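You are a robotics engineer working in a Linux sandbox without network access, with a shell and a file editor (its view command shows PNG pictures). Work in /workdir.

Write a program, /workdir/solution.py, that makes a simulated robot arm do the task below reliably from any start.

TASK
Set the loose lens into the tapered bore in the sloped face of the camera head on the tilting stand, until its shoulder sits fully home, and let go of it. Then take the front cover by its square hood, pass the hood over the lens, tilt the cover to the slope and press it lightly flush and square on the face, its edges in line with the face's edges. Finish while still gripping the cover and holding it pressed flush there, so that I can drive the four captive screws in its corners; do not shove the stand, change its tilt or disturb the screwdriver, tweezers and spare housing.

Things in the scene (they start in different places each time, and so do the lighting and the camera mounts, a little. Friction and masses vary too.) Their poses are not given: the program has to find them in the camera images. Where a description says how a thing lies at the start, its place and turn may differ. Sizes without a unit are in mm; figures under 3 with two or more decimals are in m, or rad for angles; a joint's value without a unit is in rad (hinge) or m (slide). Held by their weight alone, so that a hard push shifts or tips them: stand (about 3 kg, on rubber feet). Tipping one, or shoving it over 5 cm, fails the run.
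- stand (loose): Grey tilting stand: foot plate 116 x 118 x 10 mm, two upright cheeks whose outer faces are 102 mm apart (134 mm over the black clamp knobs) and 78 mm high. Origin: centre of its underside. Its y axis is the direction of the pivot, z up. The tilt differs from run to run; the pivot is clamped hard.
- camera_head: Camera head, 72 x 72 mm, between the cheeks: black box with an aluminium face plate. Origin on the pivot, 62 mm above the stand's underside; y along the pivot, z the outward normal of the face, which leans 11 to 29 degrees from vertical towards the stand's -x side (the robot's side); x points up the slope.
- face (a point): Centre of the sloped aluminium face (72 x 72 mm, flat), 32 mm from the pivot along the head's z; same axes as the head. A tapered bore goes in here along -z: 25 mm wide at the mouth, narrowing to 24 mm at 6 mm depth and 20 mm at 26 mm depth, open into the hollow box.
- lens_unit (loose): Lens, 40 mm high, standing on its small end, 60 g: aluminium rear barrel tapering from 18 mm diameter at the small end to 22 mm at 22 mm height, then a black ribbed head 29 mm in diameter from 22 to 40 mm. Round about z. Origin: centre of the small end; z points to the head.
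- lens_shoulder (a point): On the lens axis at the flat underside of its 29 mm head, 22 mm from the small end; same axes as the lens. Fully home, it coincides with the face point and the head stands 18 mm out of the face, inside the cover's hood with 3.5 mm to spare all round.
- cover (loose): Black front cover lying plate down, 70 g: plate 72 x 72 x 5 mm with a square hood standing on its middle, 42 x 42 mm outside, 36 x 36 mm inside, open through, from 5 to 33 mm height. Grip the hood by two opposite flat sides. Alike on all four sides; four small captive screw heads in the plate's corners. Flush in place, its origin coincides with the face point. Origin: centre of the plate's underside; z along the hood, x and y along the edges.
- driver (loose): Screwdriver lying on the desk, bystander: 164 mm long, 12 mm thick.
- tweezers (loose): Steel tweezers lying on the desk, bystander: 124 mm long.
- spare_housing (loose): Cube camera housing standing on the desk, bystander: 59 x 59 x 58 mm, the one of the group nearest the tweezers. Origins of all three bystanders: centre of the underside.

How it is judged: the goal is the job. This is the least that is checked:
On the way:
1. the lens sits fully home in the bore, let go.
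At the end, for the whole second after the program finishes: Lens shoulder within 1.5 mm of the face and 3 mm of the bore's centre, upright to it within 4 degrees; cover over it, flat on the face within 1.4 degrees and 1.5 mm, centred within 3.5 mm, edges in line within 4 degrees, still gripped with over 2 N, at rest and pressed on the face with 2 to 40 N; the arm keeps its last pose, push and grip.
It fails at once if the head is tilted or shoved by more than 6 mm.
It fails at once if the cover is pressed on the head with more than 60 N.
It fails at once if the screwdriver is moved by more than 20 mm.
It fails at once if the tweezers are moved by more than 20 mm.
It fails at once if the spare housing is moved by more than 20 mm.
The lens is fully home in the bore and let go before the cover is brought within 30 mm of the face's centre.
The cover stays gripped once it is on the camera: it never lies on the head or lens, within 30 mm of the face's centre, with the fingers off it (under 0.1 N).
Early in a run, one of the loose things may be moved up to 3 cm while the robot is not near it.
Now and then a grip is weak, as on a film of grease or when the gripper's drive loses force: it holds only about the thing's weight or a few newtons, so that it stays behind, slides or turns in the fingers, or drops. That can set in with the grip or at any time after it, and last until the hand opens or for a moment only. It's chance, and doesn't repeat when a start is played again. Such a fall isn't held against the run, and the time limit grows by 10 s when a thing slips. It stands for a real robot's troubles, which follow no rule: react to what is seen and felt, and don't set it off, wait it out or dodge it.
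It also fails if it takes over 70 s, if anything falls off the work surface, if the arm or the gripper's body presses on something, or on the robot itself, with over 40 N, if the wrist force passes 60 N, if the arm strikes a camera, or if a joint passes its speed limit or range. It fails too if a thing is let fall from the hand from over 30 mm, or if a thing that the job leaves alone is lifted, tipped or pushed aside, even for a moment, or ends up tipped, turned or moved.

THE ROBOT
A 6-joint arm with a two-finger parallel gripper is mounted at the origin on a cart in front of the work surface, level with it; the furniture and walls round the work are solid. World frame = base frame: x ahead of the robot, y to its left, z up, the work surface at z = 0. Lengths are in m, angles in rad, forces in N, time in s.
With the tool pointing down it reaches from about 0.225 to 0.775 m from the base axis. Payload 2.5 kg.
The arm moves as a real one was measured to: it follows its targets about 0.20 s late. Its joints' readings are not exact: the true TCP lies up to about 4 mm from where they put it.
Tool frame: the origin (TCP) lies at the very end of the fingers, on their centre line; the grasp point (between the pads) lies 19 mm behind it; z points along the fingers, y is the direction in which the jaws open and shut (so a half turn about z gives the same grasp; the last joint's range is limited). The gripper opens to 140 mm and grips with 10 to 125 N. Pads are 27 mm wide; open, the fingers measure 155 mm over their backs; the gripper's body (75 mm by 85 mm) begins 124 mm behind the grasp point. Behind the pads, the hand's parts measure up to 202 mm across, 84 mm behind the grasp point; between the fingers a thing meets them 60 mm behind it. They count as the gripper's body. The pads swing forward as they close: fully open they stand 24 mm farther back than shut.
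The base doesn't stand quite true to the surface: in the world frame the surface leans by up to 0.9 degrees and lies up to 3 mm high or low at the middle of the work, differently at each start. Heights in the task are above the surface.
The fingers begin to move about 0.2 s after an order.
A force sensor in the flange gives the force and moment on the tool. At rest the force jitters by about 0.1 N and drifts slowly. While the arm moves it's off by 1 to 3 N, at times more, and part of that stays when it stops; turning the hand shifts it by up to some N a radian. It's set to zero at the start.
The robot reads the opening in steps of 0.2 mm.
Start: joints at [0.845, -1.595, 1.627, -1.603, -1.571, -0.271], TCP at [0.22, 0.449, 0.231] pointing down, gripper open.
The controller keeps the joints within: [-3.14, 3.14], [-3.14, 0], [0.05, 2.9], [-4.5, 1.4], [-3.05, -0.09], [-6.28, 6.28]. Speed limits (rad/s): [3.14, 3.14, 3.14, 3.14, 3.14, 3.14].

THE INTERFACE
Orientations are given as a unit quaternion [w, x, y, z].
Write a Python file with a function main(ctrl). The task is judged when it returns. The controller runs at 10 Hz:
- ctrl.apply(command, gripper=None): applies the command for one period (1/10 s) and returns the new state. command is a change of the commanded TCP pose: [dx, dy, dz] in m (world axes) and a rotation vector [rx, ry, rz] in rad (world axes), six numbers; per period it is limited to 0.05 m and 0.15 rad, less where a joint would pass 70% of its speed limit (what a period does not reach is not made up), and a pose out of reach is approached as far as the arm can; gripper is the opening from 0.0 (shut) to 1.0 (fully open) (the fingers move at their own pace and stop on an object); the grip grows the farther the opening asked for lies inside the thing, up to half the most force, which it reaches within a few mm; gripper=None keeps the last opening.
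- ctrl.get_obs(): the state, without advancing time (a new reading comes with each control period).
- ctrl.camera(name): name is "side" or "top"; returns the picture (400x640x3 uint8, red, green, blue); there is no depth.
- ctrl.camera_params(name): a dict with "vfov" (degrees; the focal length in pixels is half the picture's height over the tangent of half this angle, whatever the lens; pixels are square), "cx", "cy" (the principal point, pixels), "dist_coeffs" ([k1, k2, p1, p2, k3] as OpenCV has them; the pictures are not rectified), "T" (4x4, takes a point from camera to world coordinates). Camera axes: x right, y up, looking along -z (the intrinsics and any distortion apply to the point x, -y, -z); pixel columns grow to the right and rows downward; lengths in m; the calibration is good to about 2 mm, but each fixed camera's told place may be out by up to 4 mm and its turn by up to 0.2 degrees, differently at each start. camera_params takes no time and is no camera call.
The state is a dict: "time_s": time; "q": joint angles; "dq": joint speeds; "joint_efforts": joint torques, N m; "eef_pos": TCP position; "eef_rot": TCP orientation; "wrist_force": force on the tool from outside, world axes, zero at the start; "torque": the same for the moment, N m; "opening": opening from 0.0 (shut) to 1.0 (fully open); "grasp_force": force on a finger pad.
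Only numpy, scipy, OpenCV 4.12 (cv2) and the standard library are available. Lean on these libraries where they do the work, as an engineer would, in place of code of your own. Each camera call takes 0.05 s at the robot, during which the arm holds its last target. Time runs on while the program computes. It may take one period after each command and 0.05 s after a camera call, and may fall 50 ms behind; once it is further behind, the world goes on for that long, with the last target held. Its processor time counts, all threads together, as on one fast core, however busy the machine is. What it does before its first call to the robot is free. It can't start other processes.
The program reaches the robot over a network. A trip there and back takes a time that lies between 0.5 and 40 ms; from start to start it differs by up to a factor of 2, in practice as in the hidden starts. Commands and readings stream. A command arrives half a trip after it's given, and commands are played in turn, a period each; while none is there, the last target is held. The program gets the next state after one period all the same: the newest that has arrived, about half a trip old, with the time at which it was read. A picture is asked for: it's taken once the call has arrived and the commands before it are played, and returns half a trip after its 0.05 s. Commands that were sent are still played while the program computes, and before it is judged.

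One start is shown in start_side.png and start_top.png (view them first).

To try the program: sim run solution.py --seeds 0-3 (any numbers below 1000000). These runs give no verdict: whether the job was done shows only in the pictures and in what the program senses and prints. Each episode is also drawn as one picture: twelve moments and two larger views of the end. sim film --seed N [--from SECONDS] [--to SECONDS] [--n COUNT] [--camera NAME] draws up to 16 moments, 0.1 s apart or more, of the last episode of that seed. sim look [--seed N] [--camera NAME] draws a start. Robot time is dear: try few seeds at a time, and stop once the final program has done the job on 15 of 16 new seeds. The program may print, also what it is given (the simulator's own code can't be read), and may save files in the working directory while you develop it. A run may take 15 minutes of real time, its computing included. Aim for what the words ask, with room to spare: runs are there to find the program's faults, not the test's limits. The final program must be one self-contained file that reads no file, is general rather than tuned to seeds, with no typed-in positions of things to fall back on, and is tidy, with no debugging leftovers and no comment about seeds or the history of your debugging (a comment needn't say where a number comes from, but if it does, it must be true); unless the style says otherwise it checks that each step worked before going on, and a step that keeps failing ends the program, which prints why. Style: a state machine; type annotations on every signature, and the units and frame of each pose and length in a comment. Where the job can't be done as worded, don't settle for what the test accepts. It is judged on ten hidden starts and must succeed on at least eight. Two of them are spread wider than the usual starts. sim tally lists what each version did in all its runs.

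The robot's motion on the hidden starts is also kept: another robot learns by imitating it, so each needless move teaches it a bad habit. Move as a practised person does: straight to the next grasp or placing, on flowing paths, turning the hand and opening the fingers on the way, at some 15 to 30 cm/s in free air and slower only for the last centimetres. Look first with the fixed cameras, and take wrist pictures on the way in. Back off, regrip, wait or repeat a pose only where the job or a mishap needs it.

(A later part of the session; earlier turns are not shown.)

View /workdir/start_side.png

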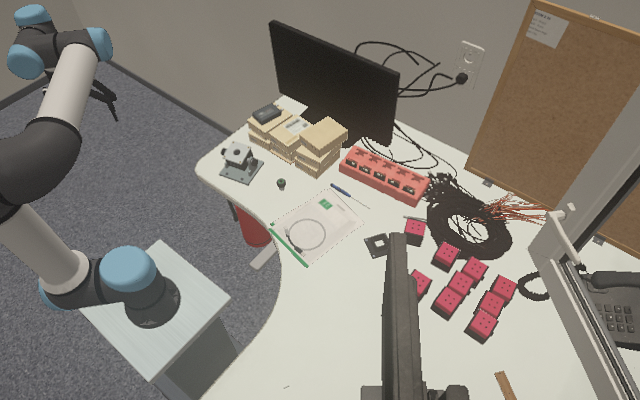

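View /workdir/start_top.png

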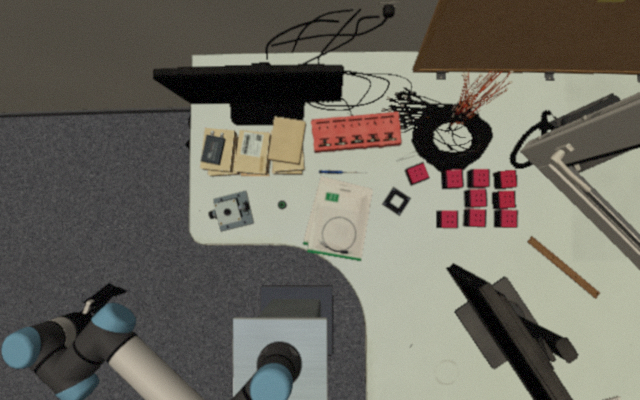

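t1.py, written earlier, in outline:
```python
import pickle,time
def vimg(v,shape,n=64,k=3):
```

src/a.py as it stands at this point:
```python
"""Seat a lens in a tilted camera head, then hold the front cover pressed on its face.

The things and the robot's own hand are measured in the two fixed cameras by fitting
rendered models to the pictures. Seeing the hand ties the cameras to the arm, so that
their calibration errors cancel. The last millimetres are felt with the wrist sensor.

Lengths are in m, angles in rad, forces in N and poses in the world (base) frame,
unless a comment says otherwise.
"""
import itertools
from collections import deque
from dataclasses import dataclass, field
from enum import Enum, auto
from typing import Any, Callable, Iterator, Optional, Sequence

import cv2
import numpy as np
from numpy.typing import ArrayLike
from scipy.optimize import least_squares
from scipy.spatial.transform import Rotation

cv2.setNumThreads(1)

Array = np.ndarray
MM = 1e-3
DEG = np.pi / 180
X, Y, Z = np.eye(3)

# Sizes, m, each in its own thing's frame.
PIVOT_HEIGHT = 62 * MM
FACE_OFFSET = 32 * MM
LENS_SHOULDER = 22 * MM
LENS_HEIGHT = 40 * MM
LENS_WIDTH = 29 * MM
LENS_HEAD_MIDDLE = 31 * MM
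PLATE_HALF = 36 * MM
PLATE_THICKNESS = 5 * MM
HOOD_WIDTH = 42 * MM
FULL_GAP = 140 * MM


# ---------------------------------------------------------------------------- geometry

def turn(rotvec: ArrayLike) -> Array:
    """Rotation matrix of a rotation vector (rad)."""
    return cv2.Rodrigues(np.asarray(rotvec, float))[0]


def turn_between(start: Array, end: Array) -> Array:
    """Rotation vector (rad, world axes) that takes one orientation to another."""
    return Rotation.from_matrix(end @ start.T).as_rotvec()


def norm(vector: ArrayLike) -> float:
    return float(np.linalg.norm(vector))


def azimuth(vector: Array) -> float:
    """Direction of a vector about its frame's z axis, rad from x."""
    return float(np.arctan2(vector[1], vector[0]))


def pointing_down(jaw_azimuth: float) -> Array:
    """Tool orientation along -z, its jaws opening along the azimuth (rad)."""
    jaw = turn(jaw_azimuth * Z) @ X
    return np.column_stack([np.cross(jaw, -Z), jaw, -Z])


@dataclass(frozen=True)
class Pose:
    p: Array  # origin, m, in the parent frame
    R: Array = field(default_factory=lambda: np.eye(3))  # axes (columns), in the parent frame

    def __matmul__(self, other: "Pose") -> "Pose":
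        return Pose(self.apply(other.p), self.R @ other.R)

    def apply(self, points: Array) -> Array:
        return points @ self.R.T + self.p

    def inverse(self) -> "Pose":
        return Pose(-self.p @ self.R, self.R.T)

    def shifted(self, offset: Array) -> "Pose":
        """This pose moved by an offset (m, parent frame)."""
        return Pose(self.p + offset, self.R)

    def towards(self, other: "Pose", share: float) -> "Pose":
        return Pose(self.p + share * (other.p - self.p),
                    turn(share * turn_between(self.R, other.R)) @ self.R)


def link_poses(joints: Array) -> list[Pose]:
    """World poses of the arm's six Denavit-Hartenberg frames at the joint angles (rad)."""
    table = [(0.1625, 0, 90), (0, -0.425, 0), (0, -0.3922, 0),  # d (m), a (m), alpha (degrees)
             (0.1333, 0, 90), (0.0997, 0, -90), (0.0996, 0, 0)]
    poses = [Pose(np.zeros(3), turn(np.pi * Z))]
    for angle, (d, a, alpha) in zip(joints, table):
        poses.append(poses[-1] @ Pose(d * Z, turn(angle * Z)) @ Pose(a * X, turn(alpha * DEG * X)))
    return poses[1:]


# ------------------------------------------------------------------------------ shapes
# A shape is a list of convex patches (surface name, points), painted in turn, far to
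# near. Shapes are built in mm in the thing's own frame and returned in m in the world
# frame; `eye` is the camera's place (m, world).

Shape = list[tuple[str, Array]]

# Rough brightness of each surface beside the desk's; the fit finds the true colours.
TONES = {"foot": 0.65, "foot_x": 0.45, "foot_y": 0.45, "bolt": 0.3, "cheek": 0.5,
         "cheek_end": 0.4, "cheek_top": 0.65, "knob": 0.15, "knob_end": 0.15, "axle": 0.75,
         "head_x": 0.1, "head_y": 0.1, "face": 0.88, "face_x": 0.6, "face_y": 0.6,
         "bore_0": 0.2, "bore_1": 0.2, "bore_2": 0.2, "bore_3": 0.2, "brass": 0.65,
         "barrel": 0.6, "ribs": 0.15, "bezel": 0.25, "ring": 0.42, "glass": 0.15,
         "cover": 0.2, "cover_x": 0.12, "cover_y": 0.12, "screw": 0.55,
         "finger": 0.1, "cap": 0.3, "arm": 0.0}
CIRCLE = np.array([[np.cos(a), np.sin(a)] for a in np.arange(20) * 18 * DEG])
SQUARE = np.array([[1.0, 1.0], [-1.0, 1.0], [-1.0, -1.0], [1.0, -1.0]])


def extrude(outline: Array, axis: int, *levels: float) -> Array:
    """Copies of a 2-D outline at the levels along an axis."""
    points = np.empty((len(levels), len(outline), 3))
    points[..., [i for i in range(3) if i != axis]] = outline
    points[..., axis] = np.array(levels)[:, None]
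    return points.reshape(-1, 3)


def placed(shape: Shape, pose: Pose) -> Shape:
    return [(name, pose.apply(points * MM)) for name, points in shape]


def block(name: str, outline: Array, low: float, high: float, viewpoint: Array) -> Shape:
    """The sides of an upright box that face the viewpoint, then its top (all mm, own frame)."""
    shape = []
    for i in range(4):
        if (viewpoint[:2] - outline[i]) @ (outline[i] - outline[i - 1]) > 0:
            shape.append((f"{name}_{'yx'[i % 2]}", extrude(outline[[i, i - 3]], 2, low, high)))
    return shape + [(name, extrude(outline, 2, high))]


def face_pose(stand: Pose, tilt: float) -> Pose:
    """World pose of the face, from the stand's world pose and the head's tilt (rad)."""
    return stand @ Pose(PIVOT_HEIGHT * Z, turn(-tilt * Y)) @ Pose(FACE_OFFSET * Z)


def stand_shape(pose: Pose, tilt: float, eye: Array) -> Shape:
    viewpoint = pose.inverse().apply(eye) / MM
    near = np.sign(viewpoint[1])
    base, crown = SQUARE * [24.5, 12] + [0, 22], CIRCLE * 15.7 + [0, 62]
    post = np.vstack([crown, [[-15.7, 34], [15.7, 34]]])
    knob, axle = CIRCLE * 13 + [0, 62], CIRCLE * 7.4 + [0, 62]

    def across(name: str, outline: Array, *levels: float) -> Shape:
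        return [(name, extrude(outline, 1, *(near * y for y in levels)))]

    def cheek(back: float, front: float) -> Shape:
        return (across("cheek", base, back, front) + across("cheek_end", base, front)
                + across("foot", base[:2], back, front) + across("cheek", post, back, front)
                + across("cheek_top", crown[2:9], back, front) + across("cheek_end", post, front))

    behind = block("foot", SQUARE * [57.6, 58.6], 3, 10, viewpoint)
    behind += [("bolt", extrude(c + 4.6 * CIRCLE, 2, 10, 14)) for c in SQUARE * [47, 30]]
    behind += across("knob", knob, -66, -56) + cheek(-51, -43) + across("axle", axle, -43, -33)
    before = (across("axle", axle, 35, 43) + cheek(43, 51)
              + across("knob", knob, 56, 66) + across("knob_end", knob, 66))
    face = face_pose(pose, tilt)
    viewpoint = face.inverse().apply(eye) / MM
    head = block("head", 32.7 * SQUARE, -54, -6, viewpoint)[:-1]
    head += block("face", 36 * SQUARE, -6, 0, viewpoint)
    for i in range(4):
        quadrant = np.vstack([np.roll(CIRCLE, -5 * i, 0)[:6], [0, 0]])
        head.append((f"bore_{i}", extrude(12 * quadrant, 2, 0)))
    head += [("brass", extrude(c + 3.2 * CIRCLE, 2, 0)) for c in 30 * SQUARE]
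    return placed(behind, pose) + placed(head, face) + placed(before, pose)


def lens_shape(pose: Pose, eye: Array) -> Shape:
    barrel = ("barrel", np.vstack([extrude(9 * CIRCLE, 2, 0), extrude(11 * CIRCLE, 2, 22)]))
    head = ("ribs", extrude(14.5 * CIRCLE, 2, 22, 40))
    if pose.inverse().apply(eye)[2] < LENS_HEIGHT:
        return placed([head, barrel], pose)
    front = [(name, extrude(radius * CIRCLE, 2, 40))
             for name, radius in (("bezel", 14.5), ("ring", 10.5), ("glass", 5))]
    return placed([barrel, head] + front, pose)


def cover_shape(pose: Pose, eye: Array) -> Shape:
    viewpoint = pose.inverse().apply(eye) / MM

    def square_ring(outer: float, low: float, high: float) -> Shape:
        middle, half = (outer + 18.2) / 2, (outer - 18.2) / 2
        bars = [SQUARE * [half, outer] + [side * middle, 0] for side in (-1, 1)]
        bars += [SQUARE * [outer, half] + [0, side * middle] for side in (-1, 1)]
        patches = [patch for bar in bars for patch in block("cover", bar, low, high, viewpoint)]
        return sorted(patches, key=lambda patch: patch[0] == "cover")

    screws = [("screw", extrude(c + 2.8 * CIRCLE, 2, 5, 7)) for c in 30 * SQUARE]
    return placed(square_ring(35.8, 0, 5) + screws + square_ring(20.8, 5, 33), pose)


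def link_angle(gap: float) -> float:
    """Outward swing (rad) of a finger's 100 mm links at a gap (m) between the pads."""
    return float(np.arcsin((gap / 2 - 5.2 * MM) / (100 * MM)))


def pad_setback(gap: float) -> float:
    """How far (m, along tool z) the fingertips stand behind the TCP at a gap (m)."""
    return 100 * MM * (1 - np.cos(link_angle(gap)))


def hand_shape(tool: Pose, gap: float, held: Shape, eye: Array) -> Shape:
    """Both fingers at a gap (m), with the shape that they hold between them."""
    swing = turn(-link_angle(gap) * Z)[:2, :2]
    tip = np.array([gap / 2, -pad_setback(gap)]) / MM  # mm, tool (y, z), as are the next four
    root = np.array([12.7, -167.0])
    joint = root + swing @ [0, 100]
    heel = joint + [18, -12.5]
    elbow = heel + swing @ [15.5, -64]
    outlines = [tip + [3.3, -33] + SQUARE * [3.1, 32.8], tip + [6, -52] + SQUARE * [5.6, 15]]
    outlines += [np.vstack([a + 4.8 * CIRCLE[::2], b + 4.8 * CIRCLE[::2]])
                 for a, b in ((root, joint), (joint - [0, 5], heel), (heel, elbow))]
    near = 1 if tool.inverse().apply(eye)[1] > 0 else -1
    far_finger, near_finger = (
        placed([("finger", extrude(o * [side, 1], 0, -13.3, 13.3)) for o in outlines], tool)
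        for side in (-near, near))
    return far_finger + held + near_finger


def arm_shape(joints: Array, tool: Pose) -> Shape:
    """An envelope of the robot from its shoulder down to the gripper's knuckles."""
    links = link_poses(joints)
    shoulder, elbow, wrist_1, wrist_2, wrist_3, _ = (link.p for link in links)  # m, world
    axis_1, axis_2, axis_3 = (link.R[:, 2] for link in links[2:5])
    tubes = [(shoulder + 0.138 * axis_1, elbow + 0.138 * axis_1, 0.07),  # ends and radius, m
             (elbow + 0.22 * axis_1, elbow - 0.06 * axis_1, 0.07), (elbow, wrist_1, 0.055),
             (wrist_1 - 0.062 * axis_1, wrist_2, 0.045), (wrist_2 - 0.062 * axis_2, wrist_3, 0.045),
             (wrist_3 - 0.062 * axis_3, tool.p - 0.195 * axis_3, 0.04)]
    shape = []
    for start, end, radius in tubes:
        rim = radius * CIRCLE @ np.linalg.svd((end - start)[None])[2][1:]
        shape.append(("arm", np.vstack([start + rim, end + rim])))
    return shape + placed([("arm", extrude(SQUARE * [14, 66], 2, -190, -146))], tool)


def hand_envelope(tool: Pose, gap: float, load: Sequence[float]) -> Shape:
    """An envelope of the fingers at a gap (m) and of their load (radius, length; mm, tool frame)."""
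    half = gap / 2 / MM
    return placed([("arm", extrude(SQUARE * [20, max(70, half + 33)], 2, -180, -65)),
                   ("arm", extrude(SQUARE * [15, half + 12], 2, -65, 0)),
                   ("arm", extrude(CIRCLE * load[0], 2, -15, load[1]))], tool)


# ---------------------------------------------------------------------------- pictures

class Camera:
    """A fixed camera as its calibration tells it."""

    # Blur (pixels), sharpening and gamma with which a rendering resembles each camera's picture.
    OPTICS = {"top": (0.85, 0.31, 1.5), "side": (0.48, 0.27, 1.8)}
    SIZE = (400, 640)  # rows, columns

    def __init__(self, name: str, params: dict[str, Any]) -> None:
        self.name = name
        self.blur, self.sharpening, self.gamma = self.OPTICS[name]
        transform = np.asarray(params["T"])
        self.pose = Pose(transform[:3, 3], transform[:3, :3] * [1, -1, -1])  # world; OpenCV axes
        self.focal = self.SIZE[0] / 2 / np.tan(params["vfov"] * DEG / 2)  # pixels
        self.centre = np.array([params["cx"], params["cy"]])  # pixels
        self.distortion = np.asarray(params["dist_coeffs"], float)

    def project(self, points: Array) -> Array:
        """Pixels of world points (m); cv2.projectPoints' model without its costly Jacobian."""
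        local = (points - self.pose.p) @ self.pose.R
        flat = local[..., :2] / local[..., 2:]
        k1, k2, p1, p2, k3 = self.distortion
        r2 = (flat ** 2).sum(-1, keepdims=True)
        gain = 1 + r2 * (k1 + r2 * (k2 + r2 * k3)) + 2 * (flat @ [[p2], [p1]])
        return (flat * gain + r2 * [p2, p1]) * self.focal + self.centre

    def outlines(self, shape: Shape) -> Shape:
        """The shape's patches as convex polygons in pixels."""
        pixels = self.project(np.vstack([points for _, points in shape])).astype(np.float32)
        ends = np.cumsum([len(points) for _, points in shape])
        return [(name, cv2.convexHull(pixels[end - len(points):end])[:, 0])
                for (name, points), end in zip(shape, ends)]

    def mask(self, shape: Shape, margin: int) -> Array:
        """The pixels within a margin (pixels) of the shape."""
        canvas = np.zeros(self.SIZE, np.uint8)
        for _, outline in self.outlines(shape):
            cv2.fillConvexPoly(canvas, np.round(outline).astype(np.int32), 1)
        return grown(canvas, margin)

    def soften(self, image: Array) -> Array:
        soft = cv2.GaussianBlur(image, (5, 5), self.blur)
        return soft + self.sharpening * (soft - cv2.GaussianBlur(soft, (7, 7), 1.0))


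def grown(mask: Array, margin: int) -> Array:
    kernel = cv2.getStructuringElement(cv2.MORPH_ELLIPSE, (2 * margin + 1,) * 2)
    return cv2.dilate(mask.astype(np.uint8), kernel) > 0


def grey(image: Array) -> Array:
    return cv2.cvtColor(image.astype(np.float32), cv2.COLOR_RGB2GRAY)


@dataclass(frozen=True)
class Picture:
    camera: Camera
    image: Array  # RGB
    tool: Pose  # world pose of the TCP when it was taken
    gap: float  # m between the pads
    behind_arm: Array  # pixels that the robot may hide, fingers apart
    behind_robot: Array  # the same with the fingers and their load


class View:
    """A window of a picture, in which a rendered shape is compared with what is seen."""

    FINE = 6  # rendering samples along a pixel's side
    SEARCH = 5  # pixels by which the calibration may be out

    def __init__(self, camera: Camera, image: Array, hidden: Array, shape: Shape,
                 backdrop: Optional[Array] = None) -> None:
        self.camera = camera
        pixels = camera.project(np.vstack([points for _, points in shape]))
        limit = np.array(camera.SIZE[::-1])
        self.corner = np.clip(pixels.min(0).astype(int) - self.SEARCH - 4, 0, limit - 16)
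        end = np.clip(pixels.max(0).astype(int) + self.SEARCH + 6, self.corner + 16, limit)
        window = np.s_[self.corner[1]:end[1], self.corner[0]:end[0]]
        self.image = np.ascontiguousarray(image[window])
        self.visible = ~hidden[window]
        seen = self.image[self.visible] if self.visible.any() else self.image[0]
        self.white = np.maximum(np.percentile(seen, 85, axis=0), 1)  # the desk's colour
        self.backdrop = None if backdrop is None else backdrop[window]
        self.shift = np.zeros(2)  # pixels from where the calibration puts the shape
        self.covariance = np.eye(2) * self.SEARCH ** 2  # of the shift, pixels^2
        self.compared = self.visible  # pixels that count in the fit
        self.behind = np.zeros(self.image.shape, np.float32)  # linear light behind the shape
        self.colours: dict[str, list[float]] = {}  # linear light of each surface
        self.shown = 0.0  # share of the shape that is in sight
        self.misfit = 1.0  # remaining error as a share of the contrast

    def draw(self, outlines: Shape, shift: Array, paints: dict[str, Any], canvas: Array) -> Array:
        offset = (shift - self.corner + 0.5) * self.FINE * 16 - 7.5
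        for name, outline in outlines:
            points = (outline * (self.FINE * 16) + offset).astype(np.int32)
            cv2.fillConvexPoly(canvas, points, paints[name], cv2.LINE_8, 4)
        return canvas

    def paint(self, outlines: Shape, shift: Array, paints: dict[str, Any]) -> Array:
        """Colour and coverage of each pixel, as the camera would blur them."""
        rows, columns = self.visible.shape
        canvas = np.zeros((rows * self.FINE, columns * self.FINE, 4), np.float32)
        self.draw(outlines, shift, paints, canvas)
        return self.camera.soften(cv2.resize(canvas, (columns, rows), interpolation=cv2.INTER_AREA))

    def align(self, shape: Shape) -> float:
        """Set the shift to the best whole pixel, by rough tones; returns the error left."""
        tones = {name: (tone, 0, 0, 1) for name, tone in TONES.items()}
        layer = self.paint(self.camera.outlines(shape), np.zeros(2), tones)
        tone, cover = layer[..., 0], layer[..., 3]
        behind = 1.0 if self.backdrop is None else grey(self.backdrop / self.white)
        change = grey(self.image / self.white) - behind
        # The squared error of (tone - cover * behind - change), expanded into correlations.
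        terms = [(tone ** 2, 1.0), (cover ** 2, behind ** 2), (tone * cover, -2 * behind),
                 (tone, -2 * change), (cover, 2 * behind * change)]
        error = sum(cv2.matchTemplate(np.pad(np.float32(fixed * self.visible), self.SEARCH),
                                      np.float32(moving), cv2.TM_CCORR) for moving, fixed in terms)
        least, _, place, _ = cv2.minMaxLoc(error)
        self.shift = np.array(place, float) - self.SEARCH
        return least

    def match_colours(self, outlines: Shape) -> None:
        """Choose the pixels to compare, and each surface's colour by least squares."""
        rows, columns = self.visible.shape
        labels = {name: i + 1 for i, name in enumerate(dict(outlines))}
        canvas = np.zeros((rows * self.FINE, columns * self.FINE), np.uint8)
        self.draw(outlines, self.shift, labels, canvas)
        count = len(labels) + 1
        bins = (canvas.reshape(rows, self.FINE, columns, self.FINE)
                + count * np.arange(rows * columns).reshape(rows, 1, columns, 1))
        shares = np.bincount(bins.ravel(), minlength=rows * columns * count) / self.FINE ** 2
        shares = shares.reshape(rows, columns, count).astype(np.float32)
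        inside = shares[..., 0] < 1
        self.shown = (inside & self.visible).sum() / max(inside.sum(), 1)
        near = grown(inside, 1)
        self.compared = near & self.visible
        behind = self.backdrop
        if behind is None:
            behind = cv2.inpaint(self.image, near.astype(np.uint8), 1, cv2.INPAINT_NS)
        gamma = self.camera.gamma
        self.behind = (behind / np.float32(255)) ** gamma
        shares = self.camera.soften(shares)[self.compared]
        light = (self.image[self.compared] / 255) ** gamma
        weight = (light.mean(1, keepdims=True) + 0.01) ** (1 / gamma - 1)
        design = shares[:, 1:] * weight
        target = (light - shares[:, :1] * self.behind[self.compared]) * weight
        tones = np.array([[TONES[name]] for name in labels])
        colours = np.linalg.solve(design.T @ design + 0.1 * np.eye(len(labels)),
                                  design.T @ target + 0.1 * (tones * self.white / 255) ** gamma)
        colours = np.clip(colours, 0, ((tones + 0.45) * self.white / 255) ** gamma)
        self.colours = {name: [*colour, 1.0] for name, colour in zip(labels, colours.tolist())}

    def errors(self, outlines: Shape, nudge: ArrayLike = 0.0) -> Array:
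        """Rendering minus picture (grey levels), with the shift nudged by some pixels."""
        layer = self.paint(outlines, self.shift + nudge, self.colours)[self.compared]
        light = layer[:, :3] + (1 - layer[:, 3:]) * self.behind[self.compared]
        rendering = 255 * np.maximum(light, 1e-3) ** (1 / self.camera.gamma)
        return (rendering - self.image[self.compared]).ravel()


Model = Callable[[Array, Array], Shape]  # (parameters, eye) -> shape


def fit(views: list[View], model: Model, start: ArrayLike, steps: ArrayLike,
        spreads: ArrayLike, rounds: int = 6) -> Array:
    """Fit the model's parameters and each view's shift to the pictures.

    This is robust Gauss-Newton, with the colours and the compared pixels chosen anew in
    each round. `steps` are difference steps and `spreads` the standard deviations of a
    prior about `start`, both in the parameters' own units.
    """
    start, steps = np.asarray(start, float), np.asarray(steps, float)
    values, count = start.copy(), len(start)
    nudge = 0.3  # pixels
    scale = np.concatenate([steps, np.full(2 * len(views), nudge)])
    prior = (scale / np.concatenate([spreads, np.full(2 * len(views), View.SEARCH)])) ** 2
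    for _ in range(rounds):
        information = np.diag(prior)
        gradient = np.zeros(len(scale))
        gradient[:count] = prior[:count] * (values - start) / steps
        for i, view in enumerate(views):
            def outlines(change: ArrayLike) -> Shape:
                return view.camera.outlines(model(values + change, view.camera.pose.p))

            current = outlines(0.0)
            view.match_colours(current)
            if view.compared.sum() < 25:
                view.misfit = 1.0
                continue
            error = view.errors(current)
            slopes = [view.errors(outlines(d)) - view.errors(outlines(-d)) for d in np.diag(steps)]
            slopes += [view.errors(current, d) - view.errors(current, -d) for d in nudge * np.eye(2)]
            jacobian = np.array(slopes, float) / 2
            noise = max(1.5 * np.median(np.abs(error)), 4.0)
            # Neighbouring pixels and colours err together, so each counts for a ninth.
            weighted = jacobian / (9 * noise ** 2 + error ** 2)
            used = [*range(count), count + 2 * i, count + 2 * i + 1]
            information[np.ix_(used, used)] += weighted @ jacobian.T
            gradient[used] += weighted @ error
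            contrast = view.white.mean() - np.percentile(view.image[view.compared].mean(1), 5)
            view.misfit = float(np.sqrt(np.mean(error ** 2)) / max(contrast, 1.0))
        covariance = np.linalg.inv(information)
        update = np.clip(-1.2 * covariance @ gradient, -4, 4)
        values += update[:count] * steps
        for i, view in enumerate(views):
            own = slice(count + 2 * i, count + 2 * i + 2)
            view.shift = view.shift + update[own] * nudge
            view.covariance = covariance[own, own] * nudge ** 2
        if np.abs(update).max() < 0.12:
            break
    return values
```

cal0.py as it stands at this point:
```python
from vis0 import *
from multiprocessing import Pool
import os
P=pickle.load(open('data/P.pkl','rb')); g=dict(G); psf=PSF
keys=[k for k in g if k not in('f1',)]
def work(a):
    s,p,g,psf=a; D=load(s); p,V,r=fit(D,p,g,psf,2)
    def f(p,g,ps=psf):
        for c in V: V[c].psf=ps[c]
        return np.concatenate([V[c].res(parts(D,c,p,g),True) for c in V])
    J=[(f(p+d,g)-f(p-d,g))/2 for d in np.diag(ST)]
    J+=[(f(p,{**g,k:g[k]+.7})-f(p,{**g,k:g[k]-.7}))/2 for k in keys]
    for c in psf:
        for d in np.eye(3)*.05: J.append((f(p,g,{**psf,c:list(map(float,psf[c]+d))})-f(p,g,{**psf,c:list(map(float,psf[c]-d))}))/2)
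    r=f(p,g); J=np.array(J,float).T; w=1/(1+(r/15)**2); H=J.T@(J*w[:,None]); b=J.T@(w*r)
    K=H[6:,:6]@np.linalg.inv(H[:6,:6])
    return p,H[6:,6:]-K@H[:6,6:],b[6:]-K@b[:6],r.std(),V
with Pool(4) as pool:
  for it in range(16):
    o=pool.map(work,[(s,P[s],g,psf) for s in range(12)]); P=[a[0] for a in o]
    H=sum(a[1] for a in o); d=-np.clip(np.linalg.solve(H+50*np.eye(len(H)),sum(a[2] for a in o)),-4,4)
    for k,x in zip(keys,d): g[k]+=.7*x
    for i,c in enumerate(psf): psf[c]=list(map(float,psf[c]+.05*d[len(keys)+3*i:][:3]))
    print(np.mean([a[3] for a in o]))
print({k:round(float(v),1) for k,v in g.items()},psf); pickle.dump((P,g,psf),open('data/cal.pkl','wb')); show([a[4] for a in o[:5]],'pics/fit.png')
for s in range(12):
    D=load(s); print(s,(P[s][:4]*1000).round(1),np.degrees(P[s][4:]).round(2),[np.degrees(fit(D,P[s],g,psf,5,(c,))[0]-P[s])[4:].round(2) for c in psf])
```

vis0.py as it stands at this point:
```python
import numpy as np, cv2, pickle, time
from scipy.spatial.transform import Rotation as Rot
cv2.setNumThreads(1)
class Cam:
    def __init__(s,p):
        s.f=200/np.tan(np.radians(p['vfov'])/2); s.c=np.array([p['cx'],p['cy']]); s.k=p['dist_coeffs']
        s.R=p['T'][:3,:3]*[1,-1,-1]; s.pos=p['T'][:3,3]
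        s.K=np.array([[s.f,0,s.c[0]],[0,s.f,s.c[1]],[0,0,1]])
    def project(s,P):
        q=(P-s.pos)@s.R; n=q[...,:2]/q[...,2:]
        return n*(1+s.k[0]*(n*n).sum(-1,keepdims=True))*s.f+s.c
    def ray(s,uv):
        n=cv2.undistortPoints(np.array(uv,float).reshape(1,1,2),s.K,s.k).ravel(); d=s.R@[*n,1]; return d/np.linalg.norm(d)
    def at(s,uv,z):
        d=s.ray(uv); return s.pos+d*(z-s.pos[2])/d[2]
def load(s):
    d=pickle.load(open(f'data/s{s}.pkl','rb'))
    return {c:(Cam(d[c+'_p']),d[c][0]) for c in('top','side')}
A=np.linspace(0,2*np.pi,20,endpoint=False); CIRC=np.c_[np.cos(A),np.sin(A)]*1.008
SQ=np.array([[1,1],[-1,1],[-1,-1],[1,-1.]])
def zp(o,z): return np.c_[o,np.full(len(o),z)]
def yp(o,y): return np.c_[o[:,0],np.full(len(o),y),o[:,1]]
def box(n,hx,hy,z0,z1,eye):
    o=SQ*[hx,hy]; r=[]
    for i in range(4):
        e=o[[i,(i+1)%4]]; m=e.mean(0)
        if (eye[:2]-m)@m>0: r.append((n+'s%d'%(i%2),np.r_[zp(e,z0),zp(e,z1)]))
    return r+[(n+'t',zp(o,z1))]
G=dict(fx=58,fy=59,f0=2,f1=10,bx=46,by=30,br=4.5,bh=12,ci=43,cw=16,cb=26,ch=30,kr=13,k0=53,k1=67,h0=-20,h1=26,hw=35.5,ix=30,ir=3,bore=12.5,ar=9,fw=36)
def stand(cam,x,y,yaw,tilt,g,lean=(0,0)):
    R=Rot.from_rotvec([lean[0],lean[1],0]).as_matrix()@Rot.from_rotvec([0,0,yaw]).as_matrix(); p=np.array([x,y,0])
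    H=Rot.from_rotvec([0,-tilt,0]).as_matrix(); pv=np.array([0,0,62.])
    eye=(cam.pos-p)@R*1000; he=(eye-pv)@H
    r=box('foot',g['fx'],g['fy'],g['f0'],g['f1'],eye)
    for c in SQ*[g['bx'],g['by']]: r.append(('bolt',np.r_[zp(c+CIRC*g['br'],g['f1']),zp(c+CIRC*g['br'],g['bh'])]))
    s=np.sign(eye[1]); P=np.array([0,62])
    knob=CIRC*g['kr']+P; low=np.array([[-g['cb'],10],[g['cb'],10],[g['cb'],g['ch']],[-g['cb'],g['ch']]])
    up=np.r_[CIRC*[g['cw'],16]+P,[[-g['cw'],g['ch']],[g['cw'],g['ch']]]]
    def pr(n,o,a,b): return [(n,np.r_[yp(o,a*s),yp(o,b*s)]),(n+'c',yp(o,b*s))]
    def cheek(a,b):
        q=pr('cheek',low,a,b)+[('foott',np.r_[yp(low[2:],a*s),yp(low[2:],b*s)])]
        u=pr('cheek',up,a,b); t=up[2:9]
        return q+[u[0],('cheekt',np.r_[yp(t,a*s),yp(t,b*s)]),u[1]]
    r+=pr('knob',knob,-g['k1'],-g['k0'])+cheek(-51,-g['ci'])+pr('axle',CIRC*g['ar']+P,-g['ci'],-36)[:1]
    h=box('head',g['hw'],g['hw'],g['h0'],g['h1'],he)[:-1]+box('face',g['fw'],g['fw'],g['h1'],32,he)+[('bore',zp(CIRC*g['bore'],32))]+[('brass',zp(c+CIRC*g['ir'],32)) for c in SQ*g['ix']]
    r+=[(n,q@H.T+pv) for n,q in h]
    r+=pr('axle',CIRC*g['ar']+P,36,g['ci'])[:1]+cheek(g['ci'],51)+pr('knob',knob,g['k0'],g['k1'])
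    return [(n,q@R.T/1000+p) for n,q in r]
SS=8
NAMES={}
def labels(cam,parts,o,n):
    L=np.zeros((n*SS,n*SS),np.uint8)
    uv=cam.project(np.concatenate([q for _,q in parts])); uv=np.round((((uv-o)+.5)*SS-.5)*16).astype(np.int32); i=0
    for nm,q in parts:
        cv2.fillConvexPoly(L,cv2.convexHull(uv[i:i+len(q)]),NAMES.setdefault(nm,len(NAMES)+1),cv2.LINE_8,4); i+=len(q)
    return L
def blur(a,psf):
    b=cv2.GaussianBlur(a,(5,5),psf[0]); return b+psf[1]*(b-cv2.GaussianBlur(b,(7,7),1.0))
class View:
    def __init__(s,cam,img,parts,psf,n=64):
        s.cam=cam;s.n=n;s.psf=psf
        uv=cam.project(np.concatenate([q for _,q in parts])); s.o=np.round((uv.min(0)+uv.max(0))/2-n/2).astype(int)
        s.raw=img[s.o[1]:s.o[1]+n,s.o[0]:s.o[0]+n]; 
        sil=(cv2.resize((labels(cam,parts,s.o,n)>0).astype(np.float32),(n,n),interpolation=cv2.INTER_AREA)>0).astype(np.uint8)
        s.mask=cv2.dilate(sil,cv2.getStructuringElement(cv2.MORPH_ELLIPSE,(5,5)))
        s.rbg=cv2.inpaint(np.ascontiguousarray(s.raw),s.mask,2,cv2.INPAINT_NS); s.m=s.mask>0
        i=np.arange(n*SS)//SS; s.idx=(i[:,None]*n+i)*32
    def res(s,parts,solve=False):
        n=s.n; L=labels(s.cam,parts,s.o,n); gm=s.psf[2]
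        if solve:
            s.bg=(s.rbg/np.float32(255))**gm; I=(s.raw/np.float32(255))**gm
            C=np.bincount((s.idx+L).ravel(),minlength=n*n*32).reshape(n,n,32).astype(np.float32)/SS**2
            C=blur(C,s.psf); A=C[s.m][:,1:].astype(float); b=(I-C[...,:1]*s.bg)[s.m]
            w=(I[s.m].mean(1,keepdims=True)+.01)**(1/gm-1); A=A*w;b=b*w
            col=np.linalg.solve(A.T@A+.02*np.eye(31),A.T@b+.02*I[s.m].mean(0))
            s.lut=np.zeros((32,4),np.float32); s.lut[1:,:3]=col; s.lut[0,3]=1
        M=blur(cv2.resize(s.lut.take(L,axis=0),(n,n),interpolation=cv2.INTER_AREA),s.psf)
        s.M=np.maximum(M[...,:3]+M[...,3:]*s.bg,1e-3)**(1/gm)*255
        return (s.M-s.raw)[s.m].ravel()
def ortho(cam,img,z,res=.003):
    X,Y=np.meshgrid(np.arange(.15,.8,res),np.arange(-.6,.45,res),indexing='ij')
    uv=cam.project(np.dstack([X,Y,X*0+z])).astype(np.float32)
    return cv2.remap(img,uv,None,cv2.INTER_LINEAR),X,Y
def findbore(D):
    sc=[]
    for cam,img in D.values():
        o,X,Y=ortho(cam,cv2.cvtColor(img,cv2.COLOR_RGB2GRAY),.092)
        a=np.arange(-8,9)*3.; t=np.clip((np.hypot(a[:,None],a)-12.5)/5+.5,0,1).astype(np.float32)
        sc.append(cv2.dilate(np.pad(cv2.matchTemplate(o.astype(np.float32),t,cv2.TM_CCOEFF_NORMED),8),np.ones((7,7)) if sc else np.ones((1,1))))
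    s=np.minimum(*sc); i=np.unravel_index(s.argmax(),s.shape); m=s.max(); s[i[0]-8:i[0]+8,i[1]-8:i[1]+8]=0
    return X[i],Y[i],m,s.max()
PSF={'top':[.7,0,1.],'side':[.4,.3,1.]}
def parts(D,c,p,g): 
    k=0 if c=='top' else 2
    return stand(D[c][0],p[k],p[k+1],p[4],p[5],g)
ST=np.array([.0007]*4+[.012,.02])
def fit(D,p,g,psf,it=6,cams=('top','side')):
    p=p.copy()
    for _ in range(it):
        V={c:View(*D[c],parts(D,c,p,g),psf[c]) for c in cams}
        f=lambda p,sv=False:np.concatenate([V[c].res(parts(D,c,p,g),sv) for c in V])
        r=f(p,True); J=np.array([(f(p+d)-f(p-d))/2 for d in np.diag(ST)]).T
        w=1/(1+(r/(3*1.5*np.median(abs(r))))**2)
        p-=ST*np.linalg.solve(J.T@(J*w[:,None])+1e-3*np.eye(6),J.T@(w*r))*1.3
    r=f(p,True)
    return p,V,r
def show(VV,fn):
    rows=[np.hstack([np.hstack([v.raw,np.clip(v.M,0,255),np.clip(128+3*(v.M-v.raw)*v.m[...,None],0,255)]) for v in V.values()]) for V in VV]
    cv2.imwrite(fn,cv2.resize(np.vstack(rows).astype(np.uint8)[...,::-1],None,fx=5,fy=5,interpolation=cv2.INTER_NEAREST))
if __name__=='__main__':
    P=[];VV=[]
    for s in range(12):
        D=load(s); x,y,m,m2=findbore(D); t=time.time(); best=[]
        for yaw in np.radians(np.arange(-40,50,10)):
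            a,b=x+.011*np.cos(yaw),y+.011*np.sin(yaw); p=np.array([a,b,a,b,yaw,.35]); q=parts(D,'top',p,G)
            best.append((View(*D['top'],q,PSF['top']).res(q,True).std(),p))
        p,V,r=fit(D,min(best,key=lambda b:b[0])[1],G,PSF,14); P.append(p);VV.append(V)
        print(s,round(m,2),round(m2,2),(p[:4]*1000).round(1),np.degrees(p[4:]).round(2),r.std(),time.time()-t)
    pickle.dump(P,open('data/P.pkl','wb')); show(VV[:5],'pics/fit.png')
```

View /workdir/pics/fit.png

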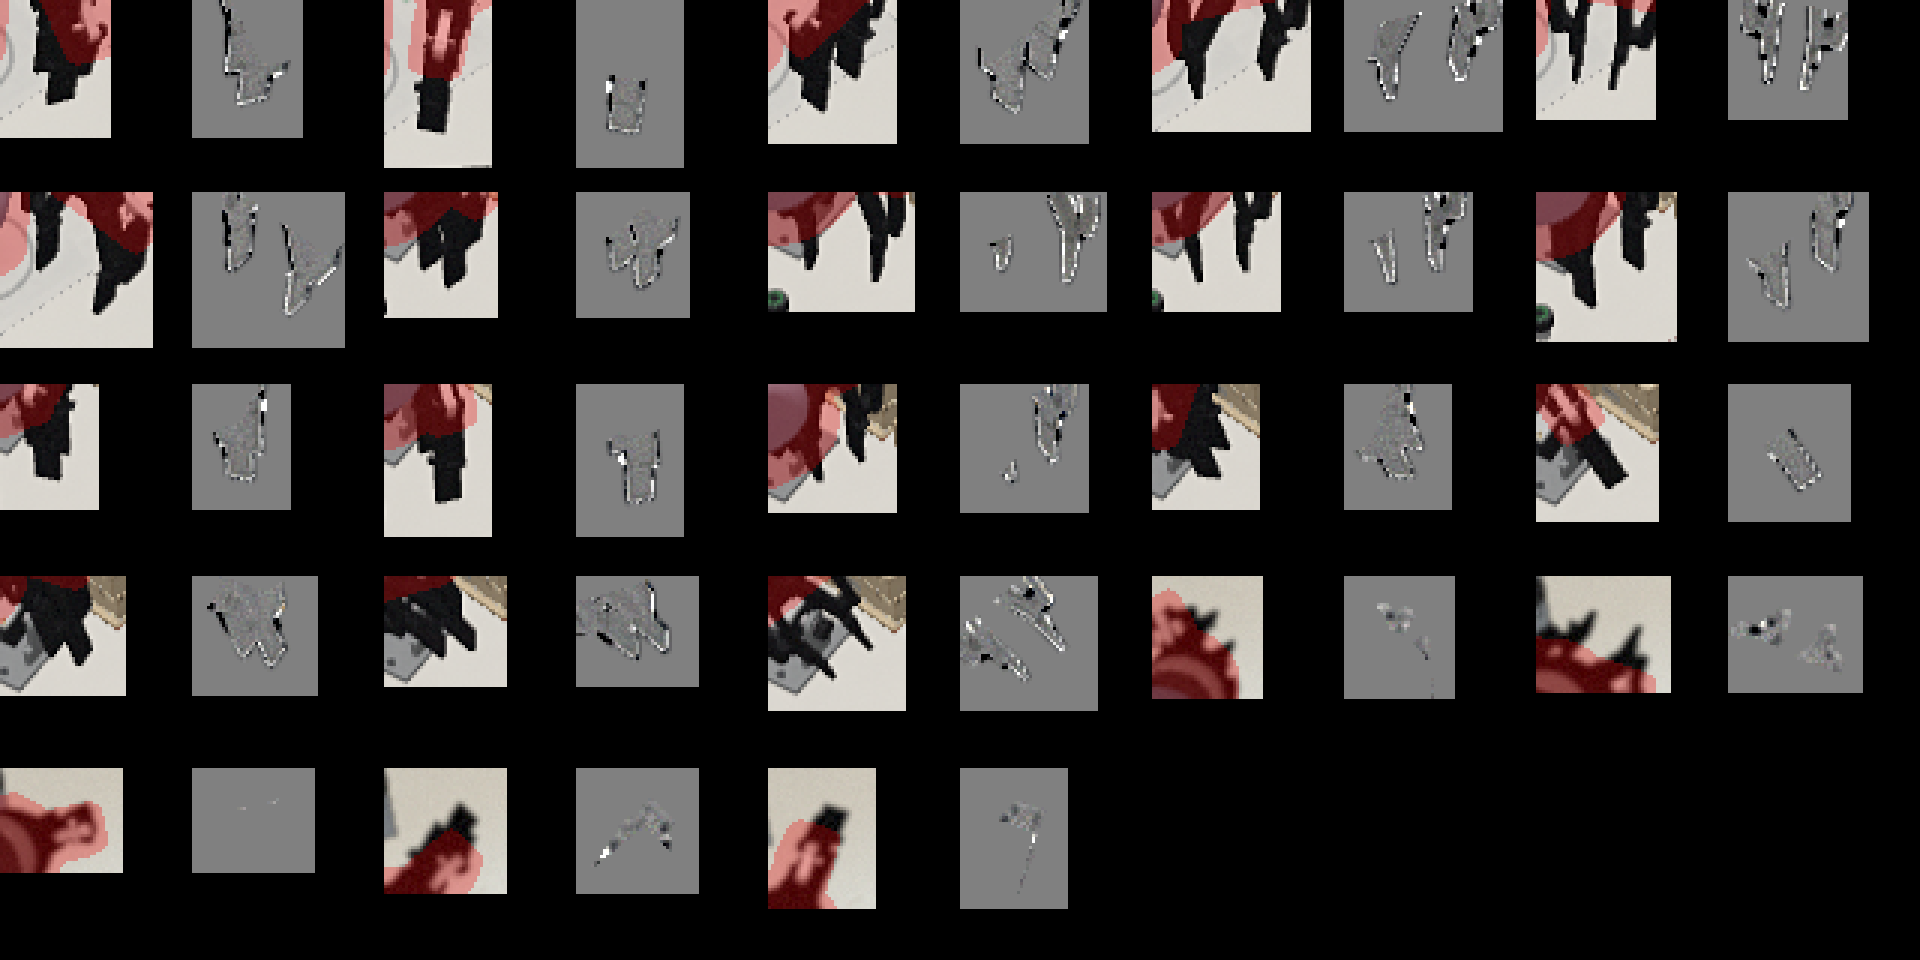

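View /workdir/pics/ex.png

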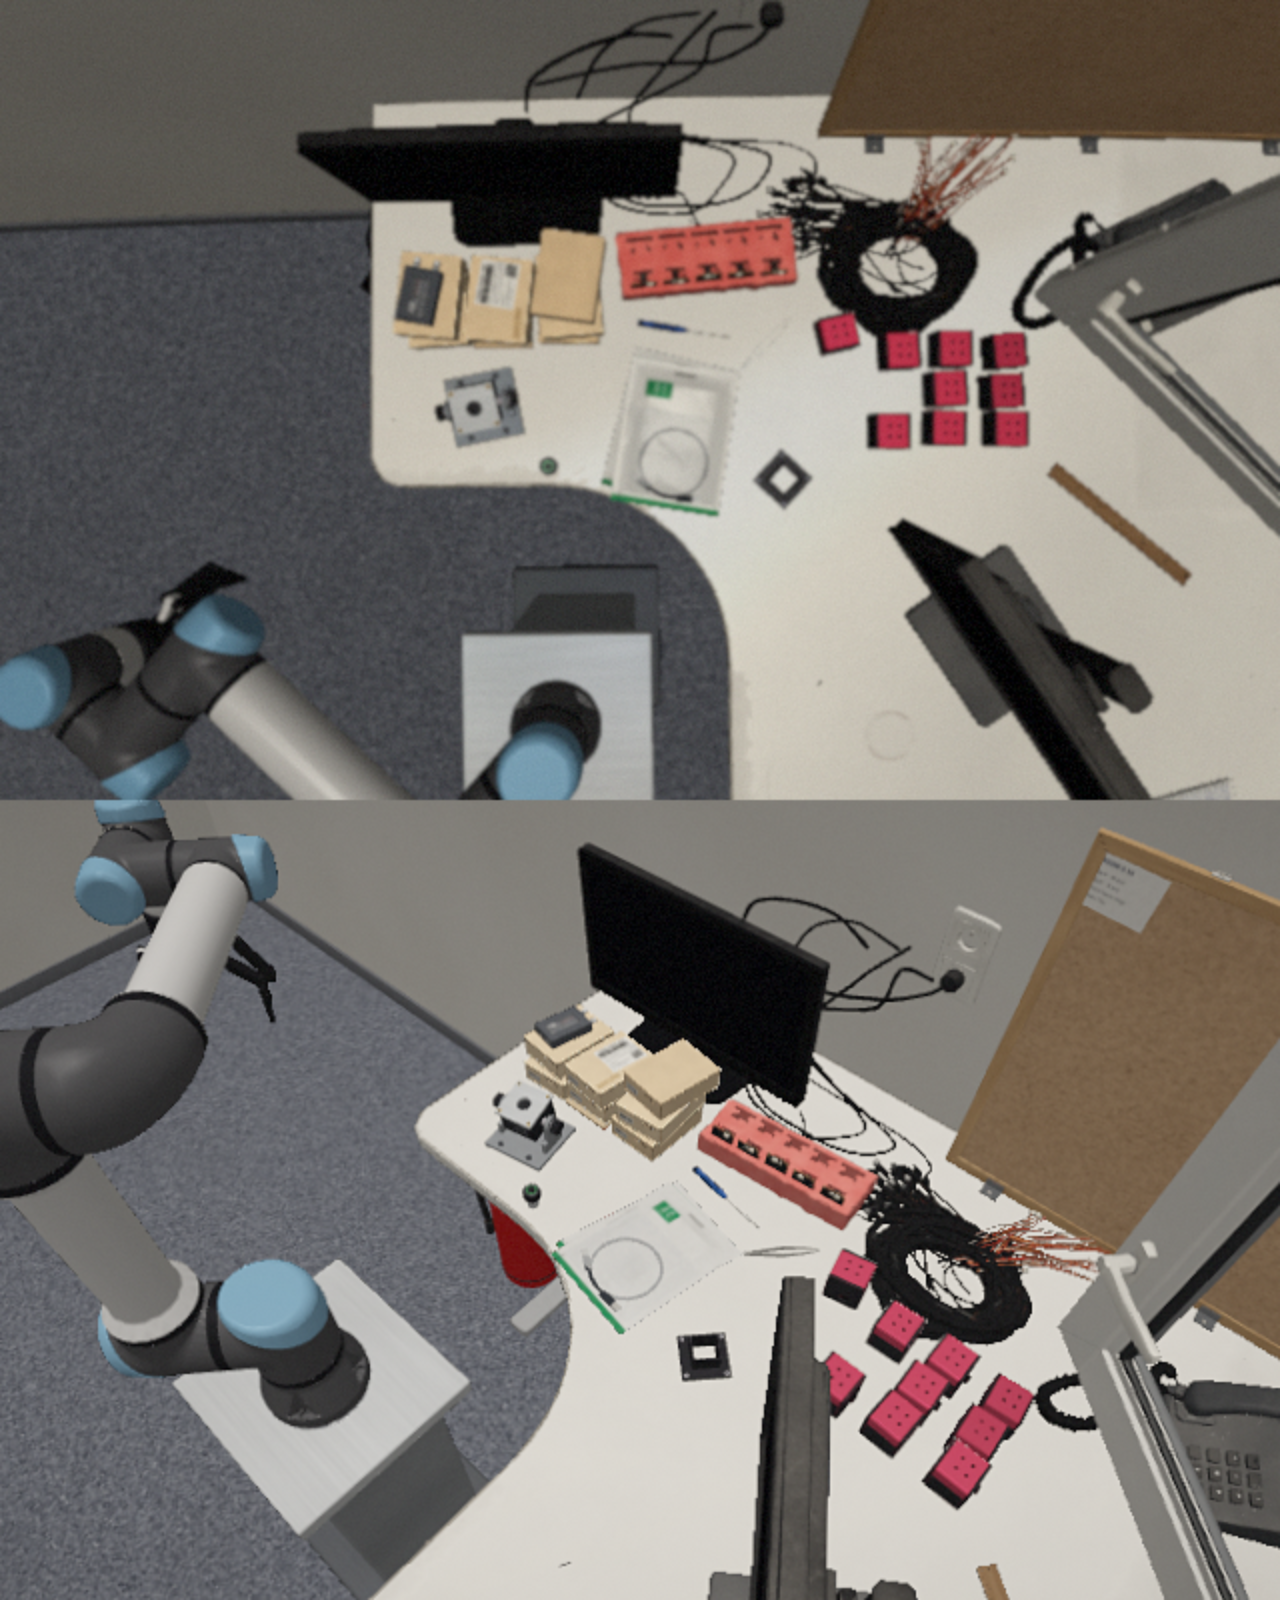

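```bash
cd /workdir; export OMP_NUM_THREADS=1 OPENBLAS_NUM_THREADS=1; python3 - <<'E'
s=open('src/a.py').read()
s=s.replace('''        soft = cv2.GaussianBlur(image, (5, 5), self.blur)
        return soft + self.sharpening * (soft - cv2.GaussianBlur(soft, (7, 7), 1.0))
''','''        return cv2.GaussianBlur(image, (5, 5), self.blur)

    def unsharpen(self, image: Array) -> Array:
        """The picture without the camera's edge enhancement."""
        plain = image.astype(np.float32)
        for _ in range(2):
            halo = self.sharpening * cv2.GaussianBlur(plain, (5, 5), 1.0)
            plain = (image + halo) / np.float32(1 + self.sharpening)
        return cv2.convertScaleAbs(plain)
''')
open('src/a.py','w').write(s)
E
cat > t2.py <<'E'
from t1 import *
import vis0
P=pickle.load(open('data/cal.pkl','rb'))[0]
D=vis0.load(3); from scipy.optimize import minimize
def tri(a,b): r=least_squares(lambda p:np.r_[D['top'][0].project(p)-a,D['side'][0].project(p)-b],[.3,-.4,.3]); return r.x.round(3).tolist(),r.fun
print(tri((445.5,264),(391,238.5)),tri((340,68),(412,86)),tri((296,160),(345,148)))
def cost(c,o):
    e=[]
    for s in (1,2,4,5,6,7,9):
        d=pickle.load(open(f'data/s{s}.pkl','rb')); cam=Camera(c,d[c+'_p']); cam.blur,cam.sharpening,cam.gamma=map(float,o); p=P[s];k=0 if c=='top' else 2
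        sh=stand_shape(Pose(np.array([p[k],p[k+1],0]),turn(p[4]*Z)),p[5],cam.pose.p)
        v=View(cam,cam.unsharpen(d[c][0]),np.zeros((400,640),bool),sh); ol=cam.outlines(sh); v.match_colours(ol)
        E=np.zeros(v.image.shape); E[v.compared]=v.errors(ol).reshape(-1,3); E=E+o[1]*(E-cv2.GaussianBlur(E,(5,5),1.)); e.append(abs(E[v.compared]).mean())
    return np.mean(e)
for c in('top','side'):
    x0=np.array(Camera.OPTICS[c]); r=minimize(lambda o:cost(c,o),x0,method='Nelder-Mead',options=dict(maxfev=120,initial_simplex=np.vstack([x0,x0+np.diag([.08,.15,.3])]))); print(c,r.x,r.fun,cost(c,x0))
E
python3 t2.py
```

```text
([0.36, -0.482, 0.356], array([ 4.63, -3.89, -5.14,  0.31])) ([0.862, -0.213, 0.345], array([ 0.3 , -0.25, -0.45,  0.05])) ([0.668, -0.099, 0.145], array([ 5.48, -5.  , -7.86,  0.23]))
top [0.85 0.42 1.56] 3.7280905407557907 3.752588667276368
side [0.5  0.43 1.74] 5.617482600800167 5.677149591222622
```

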